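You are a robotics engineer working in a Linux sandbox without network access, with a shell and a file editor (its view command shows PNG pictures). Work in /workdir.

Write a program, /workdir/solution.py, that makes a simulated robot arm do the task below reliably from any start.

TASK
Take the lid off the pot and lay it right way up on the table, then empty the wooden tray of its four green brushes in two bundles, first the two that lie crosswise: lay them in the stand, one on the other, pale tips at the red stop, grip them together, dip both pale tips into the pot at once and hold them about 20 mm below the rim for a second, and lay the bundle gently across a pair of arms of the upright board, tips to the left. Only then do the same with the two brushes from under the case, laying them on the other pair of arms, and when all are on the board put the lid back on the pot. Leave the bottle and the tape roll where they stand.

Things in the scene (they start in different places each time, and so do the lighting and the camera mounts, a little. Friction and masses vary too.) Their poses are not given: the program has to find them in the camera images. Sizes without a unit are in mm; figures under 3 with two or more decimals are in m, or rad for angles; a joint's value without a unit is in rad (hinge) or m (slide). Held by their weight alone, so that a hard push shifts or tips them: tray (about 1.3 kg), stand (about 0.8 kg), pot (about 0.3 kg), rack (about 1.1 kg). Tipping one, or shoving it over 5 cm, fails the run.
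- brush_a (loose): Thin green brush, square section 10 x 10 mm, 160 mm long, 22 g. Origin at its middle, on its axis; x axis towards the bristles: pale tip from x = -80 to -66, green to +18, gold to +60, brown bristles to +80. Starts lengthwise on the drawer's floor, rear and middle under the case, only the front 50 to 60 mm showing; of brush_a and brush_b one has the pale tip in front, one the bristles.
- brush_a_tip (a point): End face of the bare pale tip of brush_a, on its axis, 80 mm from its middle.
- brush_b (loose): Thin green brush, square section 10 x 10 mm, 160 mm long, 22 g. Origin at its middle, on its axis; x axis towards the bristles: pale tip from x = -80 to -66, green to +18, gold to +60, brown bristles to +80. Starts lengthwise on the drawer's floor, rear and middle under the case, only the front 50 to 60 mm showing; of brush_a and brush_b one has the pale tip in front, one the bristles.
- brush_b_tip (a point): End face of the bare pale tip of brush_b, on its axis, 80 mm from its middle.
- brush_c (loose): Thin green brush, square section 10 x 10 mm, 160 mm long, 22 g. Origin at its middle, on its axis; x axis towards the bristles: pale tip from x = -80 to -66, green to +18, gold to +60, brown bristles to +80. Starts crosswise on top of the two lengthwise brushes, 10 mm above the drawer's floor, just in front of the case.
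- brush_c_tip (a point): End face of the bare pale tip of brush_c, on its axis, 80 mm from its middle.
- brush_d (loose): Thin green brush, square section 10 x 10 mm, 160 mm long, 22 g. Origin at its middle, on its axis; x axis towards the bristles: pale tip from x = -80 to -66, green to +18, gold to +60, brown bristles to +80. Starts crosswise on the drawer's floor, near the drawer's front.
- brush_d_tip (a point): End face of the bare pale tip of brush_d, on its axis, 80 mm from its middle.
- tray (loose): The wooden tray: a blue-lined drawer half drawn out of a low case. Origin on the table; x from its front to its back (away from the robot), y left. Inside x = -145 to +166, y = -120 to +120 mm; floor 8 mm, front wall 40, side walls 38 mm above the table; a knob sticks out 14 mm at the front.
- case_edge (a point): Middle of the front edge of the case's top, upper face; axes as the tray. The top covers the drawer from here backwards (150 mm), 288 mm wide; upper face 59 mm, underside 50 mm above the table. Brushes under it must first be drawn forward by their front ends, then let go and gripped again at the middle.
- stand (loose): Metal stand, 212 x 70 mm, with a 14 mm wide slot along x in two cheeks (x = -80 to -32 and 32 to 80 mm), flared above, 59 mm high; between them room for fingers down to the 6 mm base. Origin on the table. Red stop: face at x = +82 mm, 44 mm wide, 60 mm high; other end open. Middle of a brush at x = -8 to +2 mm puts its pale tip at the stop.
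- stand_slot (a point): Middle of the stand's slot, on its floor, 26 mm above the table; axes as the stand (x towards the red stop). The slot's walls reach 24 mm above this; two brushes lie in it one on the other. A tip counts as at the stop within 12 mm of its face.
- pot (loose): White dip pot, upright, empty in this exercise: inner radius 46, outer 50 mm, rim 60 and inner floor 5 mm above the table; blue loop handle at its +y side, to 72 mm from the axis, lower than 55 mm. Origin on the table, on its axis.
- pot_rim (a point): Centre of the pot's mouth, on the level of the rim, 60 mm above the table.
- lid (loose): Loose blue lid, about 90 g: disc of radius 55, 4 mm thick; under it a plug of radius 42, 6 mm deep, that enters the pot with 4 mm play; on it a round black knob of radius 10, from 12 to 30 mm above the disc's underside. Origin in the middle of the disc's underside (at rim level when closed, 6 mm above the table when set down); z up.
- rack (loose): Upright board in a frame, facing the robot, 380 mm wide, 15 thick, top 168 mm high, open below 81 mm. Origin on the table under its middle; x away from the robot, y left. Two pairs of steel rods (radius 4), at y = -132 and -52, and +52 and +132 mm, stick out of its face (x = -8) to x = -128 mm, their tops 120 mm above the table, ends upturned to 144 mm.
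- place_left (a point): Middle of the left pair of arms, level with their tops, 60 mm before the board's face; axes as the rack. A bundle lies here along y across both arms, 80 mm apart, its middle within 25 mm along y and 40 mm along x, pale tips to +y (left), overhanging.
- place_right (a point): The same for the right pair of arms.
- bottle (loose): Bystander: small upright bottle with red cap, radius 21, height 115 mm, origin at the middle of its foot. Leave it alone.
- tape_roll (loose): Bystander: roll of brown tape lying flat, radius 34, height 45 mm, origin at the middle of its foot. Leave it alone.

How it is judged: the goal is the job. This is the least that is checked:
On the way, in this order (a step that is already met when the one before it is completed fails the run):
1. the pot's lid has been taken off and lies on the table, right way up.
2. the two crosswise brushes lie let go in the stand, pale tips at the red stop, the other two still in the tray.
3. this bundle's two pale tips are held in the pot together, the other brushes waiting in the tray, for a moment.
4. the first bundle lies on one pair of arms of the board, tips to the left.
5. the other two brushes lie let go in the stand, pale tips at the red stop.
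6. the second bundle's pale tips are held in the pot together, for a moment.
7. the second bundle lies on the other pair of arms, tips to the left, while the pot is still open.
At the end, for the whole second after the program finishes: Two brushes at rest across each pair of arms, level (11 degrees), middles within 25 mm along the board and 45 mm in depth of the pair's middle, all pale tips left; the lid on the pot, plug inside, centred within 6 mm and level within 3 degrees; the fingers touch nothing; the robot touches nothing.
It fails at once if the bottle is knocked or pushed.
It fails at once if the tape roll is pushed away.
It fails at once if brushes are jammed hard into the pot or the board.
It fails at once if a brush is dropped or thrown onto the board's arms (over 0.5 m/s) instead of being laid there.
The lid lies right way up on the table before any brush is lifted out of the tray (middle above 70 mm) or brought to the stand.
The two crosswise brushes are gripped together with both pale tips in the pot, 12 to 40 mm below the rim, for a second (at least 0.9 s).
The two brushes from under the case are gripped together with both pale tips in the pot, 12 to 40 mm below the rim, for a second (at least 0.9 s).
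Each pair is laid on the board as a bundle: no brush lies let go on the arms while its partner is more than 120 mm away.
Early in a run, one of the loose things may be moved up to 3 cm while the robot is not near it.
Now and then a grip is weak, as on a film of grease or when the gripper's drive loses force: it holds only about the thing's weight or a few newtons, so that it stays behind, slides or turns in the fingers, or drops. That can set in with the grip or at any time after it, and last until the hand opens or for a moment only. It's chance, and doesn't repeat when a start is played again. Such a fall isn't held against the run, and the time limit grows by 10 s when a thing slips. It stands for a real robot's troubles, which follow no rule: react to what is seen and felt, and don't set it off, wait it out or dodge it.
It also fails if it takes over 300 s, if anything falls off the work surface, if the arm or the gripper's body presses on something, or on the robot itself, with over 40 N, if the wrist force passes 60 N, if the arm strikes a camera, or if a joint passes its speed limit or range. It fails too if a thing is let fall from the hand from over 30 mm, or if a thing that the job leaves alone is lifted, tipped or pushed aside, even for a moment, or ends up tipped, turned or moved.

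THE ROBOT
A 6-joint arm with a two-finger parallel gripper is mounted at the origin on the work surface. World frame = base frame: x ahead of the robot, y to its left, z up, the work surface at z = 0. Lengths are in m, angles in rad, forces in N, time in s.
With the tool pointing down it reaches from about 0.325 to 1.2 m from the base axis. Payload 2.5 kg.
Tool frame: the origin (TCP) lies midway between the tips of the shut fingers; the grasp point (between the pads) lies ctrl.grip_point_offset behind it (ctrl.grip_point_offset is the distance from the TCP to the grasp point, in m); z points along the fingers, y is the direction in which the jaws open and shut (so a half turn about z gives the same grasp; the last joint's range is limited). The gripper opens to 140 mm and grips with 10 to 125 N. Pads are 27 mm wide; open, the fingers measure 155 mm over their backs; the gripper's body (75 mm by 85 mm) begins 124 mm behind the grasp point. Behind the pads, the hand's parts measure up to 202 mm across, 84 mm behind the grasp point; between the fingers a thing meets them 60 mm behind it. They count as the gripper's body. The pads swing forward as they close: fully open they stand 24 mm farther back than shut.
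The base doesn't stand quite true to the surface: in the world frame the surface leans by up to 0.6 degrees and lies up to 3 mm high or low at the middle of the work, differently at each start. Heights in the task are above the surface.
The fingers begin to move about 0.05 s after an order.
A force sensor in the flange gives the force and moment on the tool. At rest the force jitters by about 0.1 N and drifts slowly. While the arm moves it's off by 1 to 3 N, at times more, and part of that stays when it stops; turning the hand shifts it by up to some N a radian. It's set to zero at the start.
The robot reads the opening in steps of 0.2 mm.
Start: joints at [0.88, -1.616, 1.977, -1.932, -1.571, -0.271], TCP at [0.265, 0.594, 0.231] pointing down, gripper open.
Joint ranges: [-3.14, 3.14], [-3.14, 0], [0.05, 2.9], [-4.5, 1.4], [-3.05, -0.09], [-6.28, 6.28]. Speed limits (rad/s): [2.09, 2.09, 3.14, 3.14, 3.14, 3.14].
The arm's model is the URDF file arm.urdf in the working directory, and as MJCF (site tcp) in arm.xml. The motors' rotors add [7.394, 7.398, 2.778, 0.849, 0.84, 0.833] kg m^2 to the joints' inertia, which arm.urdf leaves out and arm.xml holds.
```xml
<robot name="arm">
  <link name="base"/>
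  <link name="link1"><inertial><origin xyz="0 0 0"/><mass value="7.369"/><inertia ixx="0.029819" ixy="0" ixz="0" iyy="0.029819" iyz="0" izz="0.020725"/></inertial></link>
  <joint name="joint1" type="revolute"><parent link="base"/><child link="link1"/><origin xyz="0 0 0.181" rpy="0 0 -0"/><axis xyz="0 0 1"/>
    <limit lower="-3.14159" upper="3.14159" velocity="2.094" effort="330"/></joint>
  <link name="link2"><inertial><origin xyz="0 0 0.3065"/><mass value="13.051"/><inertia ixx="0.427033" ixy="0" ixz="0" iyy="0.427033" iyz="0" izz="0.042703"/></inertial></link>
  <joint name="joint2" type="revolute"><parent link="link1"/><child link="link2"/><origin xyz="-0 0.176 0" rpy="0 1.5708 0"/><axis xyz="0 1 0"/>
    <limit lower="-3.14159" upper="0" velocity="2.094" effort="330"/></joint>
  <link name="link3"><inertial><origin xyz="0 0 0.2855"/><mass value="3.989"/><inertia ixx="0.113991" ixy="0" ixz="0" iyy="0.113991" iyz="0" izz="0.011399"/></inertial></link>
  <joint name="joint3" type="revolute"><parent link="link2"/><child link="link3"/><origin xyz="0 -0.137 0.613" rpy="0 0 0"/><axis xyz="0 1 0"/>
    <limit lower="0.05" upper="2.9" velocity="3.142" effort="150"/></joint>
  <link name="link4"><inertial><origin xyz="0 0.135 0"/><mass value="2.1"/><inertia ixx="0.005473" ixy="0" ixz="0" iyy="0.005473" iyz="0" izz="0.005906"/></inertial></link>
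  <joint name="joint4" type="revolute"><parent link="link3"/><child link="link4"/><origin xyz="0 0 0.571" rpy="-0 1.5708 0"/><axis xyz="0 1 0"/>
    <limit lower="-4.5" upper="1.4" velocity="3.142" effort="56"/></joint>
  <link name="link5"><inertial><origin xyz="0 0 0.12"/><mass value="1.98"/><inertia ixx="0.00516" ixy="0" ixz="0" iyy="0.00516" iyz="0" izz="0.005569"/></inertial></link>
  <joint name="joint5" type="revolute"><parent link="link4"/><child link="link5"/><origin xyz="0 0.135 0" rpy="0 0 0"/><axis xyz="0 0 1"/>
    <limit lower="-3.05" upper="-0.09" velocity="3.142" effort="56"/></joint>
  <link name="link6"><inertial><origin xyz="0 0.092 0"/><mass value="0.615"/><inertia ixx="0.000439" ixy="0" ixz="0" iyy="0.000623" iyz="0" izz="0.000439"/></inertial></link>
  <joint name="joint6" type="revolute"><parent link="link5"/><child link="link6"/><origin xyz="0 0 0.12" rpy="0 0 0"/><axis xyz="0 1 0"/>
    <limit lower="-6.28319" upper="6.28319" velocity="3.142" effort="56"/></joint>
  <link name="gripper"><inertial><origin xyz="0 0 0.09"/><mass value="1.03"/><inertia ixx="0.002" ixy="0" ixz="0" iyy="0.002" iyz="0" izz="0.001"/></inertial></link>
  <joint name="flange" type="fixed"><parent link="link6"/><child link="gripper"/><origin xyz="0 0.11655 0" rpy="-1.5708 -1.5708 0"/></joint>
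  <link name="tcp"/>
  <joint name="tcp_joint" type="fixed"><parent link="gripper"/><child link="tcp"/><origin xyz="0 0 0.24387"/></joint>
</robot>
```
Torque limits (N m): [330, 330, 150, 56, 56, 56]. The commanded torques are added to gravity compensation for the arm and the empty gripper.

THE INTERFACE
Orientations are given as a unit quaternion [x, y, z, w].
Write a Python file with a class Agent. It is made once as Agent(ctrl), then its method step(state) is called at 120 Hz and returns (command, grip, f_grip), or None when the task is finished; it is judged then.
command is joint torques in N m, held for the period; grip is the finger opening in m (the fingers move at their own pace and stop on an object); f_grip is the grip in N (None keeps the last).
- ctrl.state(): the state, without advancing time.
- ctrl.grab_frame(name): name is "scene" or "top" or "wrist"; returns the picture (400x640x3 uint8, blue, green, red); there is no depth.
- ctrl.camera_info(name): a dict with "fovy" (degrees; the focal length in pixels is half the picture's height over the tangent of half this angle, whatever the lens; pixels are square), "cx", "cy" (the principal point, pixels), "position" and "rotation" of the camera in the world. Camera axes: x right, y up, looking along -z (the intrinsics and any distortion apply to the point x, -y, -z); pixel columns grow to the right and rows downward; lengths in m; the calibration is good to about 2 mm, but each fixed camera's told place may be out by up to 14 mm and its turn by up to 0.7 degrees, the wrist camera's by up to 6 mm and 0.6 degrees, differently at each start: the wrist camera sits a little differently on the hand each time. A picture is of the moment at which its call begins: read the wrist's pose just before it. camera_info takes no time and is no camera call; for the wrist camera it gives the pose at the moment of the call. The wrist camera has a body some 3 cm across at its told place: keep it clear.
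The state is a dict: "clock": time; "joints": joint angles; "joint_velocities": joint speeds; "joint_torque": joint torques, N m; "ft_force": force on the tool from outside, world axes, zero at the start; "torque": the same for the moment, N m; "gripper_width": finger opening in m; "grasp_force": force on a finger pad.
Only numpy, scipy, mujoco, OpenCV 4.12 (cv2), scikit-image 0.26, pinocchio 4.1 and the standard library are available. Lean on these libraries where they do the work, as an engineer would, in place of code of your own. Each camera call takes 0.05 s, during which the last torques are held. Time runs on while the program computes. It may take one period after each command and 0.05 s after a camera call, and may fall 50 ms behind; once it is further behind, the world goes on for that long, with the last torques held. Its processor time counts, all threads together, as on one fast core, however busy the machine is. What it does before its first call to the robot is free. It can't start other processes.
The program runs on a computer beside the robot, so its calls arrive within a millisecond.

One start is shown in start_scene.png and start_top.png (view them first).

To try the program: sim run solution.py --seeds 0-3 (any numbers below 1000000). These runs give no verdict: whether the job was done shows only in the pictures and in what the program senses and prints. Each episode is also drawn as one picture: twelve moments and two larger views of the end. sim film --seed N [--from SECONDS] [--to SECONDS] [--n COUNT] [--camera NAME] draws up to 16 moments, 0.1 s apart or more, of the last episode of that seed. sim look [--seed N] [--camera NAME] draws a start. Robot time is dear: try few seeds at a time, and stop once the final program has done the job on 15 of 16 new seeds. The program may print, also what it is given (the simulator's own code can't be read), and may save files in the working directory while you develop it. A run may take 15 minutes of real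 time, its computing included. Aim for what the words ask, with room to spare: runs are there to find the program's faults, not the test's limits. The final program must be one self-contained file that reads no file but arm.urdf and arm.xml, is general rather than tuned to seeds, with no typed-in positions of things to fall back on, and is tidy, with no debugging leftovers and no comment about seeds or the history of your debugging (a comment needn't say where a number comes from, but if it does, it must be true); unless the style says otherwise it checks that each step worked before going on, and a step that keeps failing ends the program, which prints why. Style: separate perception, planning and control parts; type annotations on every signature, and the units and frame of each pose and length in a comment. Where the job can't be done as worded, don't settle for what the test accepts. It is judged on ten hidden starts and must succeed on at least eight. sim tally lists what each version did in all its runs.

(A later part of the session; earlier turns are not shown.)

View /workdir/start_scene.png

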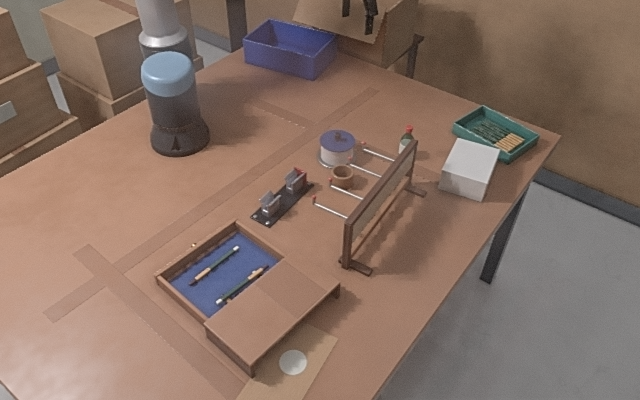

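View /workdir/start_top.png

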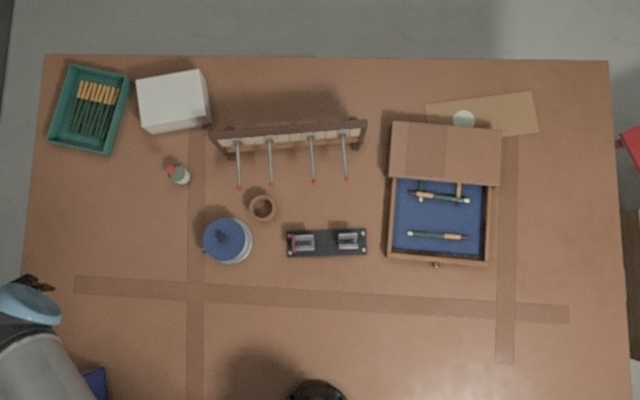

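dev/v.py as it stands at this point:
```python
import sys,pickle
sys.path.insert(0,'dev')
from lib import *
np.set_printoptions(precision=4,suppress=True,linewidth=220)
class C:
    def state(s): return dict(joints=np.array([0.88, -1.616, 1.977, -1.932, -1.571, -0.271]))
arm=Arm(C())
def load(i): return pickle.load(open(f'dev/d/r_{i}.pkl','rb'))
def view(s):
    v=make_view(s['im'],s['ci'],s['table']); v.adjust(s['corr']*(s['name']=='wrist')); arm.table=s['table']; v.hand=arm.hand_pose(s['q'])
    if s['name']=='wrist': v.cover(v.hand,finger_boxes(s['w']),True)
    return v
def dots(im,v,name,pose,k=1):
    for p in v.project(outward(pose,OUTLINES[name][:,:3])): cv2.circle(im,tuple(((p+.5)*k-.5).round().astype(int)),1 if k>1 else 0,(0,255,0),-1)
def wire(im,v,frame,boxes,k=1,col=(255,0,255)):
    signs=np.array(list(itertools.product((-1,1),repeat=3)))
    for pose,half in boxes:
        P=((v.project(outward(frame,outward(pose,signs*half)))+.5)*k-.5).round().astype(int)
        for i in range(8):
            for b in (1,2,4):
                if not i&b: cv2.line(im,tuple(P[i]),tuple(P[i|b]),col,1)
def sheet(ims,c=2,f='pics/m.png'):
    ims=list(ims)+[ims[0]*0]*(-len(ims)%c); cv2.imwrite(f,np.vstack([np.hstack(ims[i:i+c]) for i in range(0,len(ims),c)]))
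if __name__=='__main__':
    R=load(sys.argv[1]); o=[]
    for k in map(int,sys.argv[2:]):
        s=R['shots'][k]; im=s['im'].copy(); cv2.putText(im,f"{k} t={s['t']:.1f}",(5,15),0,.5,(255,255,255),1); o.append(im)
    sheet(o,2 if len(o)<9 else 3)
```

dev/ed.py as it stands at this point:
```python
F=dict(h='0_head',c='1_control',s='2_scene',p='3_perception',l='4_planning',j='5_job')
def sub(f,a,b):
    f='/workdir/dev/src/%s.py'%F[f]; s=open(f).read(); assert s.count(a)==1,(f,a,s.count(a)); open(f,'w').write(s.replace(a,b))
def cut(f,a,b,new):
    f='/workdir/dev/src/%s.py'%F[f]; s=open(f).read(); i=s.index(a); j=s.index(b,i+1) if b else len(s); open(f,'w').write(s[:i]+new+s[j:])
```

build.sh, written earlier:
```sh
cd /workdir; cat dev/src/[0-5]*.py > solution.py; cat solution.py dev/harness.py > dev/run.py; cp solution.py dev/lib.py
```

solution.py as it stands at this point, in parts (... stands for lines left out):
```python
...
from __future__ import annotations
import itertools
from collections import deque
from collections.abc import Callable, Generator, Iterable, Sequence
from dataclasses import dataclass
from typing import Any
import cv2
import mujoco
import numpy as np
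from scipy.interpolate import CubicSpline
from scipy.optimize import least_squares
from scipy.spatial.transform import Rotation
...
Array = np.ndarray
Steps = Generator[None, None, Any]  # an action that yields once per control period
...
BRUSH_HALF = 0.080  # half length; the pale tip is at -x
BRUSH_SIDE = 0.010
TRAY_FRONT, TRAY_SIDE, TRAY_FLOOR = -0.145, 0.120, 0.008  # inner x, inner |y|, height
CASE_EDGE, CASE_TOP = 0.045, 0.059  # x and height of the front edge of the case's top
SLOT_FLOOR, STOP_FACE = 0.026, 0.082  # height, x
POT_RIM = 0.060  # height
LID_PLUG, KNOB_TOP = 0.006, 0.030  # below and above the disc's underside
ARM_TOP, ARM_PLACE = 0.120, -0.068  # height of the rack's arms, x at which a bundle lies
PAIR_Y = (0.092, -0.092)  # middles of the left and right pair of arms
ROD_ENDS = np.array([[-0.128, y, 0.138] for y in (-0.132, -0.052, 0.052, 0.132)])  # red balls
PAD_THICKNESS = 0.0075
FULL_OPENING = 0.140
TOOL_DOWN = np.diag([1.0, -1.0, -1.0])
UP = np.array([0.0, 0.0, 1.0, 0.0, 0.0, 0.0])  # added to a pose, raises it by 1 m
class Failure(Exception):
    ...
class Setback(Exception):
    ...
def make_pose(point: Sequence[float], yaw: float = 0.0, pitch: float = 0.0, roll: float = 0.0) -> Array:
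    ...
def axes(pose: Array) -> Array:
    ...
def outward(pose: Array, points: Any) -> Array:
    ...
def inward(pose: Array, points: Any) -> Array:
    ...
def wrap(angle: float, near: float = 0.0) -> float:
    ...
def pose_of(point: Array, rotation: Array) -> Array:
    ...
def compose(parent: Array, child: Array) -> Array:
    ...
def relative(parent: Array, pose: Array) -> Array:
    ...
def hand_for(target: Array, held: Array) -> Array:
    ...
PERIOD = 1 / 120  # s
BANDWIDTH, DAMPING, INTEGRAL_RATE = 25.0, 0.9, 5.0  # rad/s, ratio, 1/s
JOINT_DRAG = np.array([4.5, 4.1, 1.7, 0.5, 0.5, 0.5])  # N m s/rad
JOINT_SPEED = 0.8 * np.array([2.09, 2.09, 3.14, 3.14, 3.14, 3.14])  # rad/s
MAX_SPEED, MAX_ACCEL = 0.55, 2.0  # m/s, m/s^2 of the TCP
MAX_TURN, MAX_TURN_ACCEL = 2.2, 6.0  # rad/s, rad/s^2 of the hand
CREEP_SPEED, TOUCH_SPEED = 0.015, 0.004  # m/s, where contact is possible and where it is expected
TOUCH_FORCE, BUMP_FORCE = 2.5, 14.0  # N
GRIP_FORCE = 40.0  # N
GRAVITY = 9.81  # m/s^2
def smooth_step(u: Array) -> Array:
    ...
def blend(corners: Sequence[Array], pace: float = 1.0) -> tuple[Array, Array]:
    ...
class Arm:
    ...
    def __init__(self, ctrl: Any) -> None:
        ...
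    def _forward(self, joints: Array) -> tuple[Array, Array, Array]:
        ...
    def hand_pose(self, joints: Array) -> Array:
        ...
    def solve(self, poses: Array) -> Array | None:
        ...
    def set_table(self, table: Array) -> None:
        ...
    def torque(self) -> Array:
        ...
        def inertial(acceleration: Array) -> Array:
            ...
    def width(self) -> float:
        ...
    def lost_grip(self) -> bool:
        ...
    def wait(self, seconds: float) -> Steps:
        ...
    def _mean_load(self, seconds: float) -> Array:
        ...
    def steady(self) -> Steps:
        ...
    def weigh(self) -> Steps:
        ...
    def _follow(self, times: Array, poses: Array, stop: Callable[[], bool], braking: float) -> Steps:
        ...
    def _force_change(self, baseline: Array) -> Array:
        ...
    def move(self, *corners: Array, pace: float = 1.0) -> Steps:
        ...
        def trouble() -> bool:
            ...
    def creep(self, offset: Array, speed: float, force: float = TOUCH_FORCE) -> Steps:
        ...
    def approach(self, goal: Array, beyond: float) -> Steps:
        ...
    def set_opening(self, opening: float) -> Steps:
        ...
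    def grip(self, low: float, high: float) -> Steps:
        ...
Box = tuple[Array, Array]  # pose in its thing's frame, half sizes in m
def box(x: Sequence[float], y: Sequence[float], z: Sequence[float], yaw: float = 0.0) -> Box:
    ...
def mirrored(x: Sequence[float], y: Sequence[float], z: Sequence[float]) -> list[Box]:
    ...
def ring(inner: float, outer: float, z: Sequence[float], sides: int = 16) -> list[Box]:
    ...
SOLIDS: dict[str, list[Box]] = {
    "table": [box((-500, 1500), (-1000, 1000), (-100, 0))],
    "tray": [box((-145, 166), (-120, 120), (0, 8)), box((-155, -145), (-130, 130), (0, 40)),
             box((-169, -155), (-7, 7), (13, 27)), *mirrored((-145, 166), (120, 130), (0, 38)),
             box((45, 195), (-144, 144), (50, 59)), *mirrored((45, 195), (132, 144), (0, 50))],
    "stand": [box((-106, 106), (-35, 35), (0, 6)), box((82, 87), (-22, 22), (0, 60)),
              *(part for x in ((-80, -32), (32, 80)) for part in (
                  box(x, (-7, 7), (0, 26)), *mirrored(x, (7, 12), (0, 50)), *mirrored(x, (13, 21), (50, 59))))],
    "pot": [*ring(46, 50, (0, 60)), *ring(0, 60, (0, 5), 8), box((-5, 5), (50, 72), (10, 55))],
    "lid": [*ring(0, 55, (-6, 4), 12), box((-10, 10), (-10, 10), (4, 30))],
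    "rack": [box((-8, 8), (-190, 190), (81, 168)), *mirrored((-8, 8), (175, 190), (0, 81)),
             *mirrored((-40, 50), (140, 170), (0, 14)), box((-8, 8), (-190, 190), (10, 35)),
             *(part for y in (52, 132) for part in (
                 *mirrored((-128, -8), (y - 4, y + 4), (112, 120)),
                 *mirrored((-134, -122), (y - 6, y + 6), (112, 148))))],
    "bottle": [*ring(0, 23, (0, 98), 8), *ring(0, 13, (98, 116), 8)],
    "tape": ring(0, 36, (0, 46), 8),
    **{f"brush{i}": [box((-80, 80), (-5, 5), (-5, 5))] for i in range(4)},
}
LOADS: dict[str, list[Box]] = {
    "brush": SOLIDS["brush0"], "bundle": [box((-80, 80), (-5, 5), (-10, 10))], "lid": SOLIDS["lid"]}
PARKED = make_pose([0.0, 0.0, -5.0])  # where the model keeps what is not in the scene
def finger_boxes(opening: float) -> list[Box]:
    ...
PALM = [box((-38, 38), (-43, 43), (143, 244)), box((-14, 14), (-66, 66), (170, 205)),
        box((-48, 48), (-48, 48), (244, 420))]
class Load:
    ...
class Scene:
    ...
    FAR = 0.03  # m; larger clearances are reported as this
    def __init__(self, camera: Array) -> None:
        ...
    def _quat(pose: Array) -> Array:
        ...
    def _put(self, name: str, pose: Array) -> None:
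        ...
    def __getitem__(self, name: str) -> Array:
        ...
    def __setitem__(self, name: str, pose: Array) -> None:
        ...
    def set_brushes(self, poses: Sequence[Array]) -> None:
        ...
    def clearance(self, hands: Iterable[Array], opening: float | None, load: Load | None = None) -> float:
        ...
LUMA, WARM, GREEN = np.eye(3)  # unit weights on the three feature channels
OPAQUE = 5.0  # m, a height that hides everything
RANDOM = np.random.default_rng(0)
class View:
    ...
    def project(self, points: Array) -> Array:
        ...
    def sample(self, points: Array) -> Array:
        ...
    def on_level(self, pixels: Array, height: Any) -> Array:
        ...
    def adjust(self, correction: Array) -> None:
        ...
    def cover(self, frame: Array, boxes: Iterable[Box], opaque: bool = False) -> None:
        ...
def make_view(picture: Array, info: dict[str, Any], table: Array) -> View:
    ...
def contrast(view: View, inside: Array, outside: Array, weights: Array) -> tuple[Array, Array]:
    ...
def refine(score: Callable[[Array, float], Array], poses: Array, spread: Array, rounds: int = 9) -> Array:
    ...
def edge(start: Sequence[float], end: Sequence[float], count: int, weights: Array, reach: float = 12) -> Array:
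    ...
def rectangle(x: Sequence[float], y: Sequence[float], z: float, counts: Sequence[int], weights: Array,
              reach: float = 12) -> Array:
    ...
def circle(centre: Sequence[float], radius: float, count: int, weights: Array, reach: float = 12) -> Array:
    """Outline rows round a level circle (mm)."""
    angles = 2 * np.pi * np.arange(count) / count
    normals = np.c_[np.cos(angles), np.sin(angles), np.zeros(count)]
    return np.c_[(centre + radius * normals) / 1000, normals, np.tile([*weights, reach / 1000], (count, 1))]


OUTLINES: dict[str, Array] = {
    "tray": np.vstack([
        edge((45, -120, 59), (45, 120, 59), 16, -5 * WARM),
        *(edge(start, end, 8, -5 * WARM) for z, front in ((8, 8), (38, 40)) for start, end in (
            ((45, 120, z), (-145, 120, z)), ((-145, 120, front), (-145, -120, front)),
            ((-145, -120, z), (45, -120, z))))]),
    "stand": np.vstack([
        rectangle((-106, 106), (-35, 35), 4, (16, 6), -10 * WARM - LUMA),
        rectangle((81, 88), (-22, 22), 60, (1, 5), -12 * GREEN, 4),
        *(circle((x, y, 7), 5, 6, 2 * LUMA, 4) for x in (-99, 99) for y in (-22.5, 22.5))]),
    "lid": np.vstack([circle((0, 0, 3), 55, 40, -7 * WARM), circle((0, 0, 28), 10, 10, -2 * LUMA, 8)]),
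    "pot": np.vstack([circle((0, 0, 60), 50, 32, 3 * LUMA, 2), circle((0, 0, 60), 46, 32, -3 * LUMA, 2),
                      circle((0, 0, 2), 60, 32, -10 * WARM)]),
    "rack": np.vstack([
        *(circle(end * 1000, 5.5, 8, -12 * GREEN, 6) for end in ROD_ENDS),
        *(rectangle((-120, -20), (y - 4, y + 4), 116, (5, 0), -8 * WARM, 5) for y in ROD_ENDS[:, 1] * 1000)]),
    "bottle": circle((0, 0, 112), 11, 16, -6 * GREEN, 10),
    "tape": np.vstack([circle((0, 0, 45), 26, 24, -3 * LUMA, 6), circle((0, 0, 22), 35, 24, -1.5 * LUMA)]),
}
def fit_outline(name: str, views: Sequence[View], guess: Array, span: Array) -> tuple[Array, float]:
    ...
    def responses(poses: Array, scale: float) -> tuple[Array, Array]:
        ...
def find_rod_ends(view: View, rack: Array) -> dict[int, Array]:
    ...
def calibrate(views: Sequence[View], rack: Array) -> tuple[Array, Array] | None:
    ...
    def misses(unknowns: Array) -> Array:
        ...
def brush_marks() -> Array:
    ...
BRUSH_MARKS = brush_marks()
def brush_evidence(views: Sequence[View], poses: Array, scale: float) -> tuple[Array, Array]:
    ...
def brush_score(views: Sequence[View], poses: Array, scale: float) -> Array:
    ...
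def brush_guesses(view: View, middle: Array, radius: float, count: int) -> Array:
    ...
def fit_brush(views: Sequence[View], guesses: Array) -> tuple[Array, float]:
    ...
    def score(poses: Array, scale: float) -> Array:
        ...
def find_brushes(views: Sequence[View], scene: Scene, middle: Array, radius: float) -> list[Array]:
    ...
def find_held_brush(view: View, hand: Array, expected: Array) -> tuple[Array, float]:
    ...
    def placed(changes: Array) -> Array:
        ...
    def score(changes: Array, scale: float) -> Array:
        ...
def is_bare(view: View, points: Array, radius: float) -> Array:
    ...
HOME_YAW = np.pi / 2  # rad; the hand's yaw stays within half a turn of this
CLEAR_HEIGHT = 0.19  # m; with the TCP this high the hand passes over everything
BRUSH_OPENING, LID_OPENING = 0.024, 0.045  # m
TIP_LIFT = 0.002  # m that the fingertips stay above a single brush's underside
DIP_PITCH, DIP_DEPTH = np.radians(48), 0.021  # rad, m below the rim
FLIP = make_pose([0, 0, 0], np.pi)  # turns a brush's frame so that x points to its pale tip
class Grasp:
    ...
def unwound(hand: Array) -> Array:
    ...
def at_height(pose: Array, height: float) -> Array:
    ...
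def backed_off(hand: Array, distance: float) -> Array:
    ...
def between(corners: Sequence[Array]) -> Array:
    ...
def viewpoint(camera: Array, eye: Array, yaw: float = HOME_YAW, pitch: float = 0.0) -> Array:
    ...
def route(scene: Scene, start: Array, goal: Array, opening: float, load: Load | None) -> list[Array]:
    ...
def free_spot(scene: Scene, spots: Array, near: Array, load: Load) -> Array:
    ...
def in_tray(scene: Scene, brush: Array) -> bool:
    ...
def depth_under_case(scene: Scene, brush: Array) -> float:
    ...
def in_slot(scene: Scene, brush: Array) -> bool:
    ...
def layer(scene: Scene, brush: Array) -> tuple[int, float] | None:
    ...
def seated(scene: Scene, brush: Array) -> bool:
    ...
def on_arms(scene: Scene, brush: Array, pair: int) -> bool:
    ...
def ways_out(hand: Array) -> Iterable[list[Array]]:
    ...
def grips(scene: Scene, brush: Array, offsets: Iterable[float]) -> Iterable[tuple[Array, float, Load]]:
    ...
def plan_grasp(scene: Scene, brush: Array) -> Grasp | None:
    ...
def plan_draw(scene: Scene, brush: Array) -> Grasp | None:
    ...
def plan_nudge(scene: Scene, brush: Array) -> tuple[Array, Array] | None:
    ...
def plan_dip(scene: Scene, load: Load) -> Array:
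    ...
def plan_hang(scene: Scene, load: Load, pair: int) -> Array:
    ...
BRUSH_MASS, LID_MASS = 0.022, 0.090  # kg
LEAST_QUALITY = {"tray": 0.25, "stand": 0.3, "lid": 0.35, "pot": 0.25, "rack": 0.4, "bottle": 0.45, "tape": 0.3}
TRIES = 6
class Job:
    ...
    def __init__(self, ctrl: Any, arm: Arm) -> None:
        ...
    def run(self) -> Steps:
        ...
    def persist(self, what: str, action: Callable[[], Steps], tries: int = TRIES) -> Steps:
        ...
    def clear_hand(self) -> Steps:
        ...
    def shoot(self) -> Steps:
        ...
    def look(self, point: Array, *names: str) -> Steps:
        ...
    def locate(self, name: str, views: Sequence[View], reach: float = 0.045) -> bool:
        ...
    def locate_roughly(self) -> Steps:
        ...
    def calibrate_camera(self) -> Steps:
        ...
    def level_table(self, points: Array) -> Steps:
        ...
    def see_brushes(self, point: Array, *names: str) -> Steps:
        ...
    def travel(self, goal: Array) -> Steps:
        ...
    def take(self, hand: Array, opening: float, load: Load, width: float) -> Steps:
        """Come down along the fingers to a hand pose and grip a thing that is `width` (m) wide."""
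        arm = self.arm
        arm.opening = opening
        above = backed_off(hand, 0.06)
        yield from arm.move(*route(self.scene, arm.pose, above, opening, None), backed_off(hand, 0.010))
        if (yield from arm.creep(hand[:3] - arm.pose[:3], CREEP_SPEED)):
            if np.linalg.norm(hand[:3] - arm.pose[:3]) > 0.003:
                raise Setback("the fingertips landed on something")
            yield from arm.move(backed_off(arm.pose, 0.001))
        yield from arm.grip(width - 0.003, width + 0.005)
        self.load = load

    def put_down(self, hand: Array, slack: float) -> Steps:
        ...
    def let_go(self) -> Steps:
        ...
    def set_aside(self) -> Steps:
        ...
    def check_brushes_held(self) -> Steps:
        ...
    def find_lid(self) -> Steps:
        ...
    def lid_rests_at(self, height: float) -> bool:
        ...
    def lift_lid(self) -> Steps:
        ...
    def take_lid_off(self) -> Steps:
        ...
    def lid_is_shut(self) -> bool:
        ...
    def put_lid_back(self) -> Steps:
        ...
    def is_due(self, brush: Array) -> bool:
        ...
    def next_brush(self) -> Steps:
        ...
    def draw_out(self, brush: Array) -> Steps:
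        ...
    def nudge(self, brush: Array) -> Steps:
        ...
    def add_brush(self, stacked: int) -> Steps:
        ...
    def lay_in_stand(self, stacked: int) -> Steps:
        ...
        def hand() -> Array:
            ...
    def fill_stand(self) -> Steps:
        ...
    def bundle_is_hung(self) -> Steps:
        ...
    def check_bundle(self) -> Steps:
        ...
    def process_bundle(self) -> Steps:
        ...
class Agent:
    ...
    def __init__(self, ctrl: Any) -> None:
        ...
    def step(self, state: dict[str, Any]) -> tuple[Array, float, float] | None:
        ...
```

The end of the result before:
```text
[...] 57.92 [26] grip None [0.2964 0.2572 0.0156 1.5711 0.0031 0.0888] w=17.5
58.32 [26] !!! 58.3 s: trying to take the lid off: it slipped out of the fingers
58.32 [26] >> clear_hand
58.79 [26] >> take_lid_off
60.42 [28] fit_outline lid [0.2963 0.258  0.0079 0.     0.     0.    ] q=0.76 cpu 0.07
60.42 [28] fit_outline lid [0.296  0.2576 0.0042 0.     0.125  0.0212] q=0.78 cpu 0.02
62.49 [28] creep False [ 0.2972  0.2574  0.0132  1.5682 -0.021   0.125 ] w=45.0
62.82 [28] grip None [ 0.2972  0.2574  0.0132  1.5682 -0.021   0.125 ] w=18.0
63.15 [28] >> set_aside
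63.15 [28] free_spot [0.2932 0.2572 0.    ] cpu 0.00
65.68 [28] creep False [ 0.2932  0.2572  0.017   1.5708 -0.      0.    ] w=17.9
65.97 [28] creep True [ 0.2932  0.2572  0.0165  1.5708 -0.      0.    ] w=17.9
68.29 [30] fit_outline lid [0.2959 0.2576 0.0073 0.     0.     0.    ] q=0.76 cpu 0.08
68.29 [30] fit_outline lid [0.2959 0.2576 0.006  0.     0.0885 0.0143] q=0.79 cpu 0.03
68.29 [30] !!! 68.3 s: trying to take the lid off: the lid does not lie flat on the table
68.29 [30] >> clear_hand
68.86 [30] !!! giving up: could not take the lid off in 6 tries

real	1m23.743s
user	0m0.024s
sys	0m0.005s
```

```bash
cd /workdir; python3 - <<'EOF'
import sys; sys.path.insert(0,'dev')
from v import *
R=load(49834); L=np.array(R['log'])
for a,b,k in ((19.9,24.2,8),(57.5,58.6,3)):
    m=(L[:,0]>a)&(L[:,0]<b); print(L[m][::k,0].round(2)); print(L[m][::k,9].round(1)); print((L[m][::k,10]*1e3).round(1)); print(L[m][::k,11].round(1))
m=(L[:,0]>23.4)&(L[:,0]<23.9); print(L[m][:,9].round(1))
o=[]
for k in (8,9,10,11):
    s=R['shots'][k]; v=view(s); p=R['shots'][10 if k<10 else 12]['poses']['lid'].copy(); p[4:]=0;p[2]=.06 if k<10 else .006
    if k<10: p[:2]=.4259,-.0015
    im=cv2.resize(s['im'],None,fx=4,fy=4,interpolation=cv2.INTER_CUBIC); dots(im,v,'lid',p,4); c=(v.project(p[:3])*4).astype(int)
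    o.append(im[c[1]-280:c[1]+280,c[0]-300:c[0]+300])
sheet(o)
EOF
sim film --seed 1 --from 19.8 --to 24.5 --n 12
```

View /workdir/pics/m.png

```text
[19.91 19.98 20.04 20.11 20.18 20.24 20.31 20.38 20.44 20.51 20.58 20.71 20.78 20.84 20.91 20.98 21.04 21.11 21.18 21.24 21.31 21.38 21.44 21.51 21.58 21.64 21.71 21.78 21.84 21.91 21.98 22.04 22.11 22.18 22.24 22.31
 22.38 22.44 22.51 22.58 22.64 22.71 22.78 22.84 22.91 22.98 23.04 23.11 23.18 23.24 23.31 23.38 23.44 23.51 23.58 23.64 23.71 23.78 23.84 23.91 23.98 24.04 24.11 24.18]
[-0.2 -0.   0.1  7.8  2.2  1.7 -4.  -4.7 -1.9  2.4  0.2 -0.9 -1.3 -0.8 -5.9 -2.8  1.1  2.3 -2.4 -1.8 -1.4 -1.6 -1.2 -3.2 -0.9 -0.8  0.7 -1.1 -0.2 -1.5  0.1  2.8  0.2 -3.2 -4.1 -3.3  1.1  3.1  1.3 -2.1 -3.4 -2.7 -0.9
 -0.7 -0.5 -0.8 -0.9 -0.8 -0.7 -0.8 -0.5 -0.6 -1.  -0.7 -0.5 -0.7 -0.9 -0.8 -0.9  0.1 -3.4 -2.1  1.4  4.3]
[45.  45.  35.1 18.6 17.2 17.2 17.2 17.2 17.2 17.2 17.2 19.1 16.6 16.6 16.6 16.6 16.6 16.6 16.6 16.6 16.6 16.6 16.6 16.6 16.6 16.6 16.6 16.6 16.6 16.6 16.6 16.6 16.6 16.6 16.6 16.6 16.6 16.6 16.6 16.6 16.6 16.6 16.6
 16.6 16.6 16.6 16.6 16.6 16.6 16.6 16.6 16.6 16.6 16.6 16.6 16.6 16.6 16.6 19.  28.4 28.6 28.6 28.6 28.6]
[ 0.   0.   0.  14.6 39.7 39.7 39.4 39.4 39.4 39.4 39.4 10.9 44.8 44.6 44.6 44.6 44.6 44.6 44.6 44.6 44.6 44.6 44.6 44.6 44.6 44.6 44.6 44.6 44.6 44.6 44.6 44.7 44.6 44.6 44.6 44.6 44.6 44.7 44.6 44.6 44.6 44.6 44.6
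 44.6 44.6 44.6 44.6 44.6 44.6 44.6 44.6 44.6 44.6 44.6 44.6 44.6 44.6 44.8 12.7  0.   0.   0.   0.   0. ]
[57.51 57.53 57.56 57.58 57.61 57.63 57.66 57.68 57.71 57.73 57.76 57.78 57.81 57.83 57.86 57.88 57.91 57.93 57.96 57.98 58.01 58.03 58.06 58.08 58.11 58.13 58.16 58.18 58.21 58.23 58.26 58.28 58.31 58.33 58.36 58.38
 58.41 58.43 58.46 58.48 58.51 58.53 58.56 58.58]
[-0.1 -0.1  0.2  0.4  0.1  0.2  0.2  0.5  0.3  2.9  9.7  9.3  7.2  6.7  6.6  7.1  4.3  2.6 -1.4 -5.  -5.7 -3.7 -1.6 -1.2 -0.2  2.   3.9  1.8  0.8 -0.3 -0.7 -0.6 -1.2 -0.8 -0.6 -0.7 -0.9 -1.  -0.9 -3.1 -4.5 -3.5 -2.8
 -2.3]
[45.  45.  45.  45.  45.  45.  42.7 37.1 31.  24.8 18.8 17.7 17.7 17.7 17.7 17.7 17.5 17.5 17.5 18.5 19.1 19.1 19.1 19.1 19.1 11.7  2.8  0.5  0.2  0.   0.   0.   0.   0.   0.   2.4  7.9 11.2 11.8 12.  12.  12.  12.
 12. ]
[ 0.   0.   0.   0.   0.   0.   0.   0.   0.   1.7 21.6 38.8 38.8 38.8 38.8 38.8 38.9 37.5 37.2 20.7 12.3 10.3  9.   7.2  2.9  0.   0.   0.   0.   0.   0.   0.   0.   0.   0.   0.   0.   0.   0.   0.   0.   0.   0.
  0. ]
[-0.6 -0.6 -0.8 -0.8 -1.  -0.6 -0.8 -0.6 -0.8 -0.5 -0.8 -0.8 -0.7 -0.9 -0.8 -1.  -0.8 -0.6 -1.  -0.9 -0.5 -0.7 -0.6 -0.7 -0.8 -0.7 -0.7 -0.9 -0.7 -0.7 -0.8 -0.7 -0.6 -1.2 -1.1 -1.1 -0.9 -1.  -1.2 -0.6 14.9 15.6 15.
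  4.8 -0.8 -0.4  0.8 -0.4  1.   3.6  4.5 -0.1 -0.9  0.1  0.2  0.3  0.4  0.2  0.1]
picture: /workdir/pics/part_0_1.png
```

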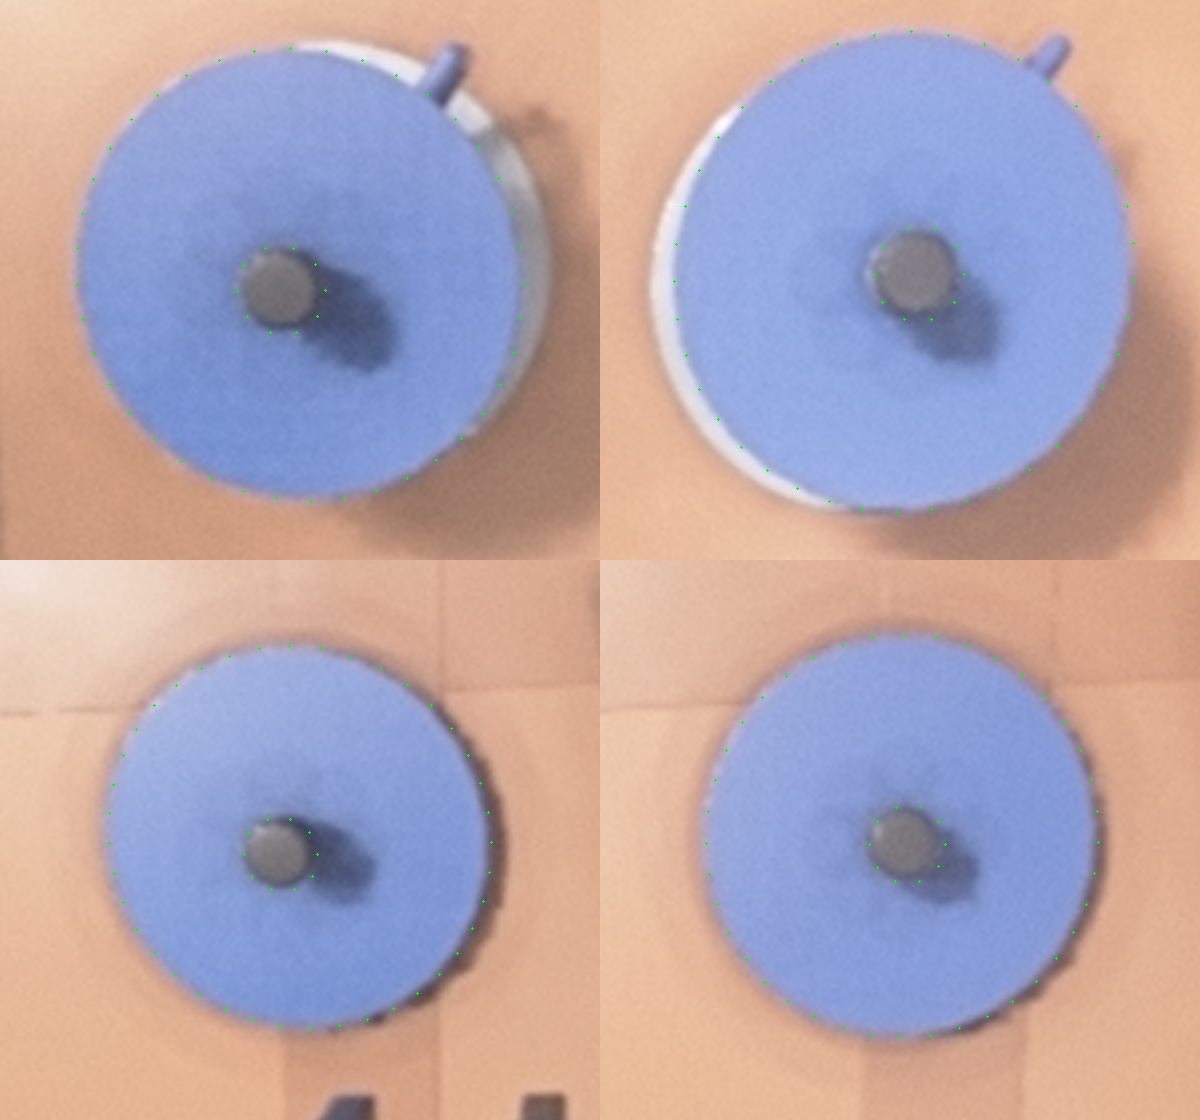

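```bash
cd /workdir; python3 - <<'EOF'
import sys; sys.path.insert(0,'dev')
from ed import *
sub('p','circle((0, 0, 28), 10, 10, -2 * LUMA, 8)','circle((0, 0, 28), 10, 16, 8 * WARM, 8)')
sub('j','width - 0.003, width + 0.005','width - 0.005, width + 0.004')
EOF
sh dev/build.sh; python3 - <<'EOF'
import sys; sys.path.insert(0,'dev')
from v import *
R=load(49834)
for k in range(8,28,2):
    V=[view(R['shots'][k+i]) for i in (0,1)]; g=R['shots'][k]['poses']['lid'].copy(); g[2:]=.035,0,0,0
    p,q=fit_outline('lid',V,g,np.array([0.12, 0.1, 0.035, 0, 0, 0])); p2,q2=fit_outline('lid',V,p,np.array([0.003, 0.003, 0.005, 0, 0.3, 0.3])); print(p,p2,q2)
EOF
```

```text
[ 0.4255 -0.0013  0.0594  0.      0.      0.    ] [ 0.4257 -0.0014  0.0591  0.     -0.0151 -0.0095] 0.7912372180393764
[0.294  0.2576 0.0069 0.     0.     0.    ] [ 0.2939  0.2576  0.0069  0.     -0.0068 -0.0086] 0.8302032947540283
[0.294  0.2578 0.0076 0.     0.     0.    ] [ 0.294   0.2577  0.0074  0.     -0.0081 -0.0093] 0.8288468633379255
[0.2954 0.2576 0.0071 0.     0.     0.    ] [ 0.2953  0.2576  0.007   0.     -0.0031 -0.01  ] 0.8319194657461983
[0.2954 0.2577 0.0076 0.     0.     0.    ] [ 0.2954  0.2575  0.0078  0.      0.0024 -0.0098] 0.828883137021746
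[0.2963 0.2574 0.0072 0.     0.     0.    ] [ 0.2961  0.2573  0.0072  0.      0.0009 -0.0084] 0.8324193954467773
[0.2962 0.2574 0.0075 0.     0.     0.    ] [ 0.2962  0.2573  0.0074  0.     -0.0043 -0.0046] 0.8293718610491071
[0.2955 0.2579 0.0076 0.     0.     0.    ] [ 0.2954  0.2579  0.0076  0.     -0.0039 -0.005 ] 0.8301539421081543
[0.2956 0.2579 0.0071 0.     0.     0.    ] [ 0.2954  0.2579  0.0071  0.     -0.0016 -0.006 ] 0.829143796648298
[0.2958 0.2578 0.0073 0.     0.     0.    ] [ 0.2956  0.2578  0.0071  0.     -0.0025 -0.0174] 0.8292129380362374
```

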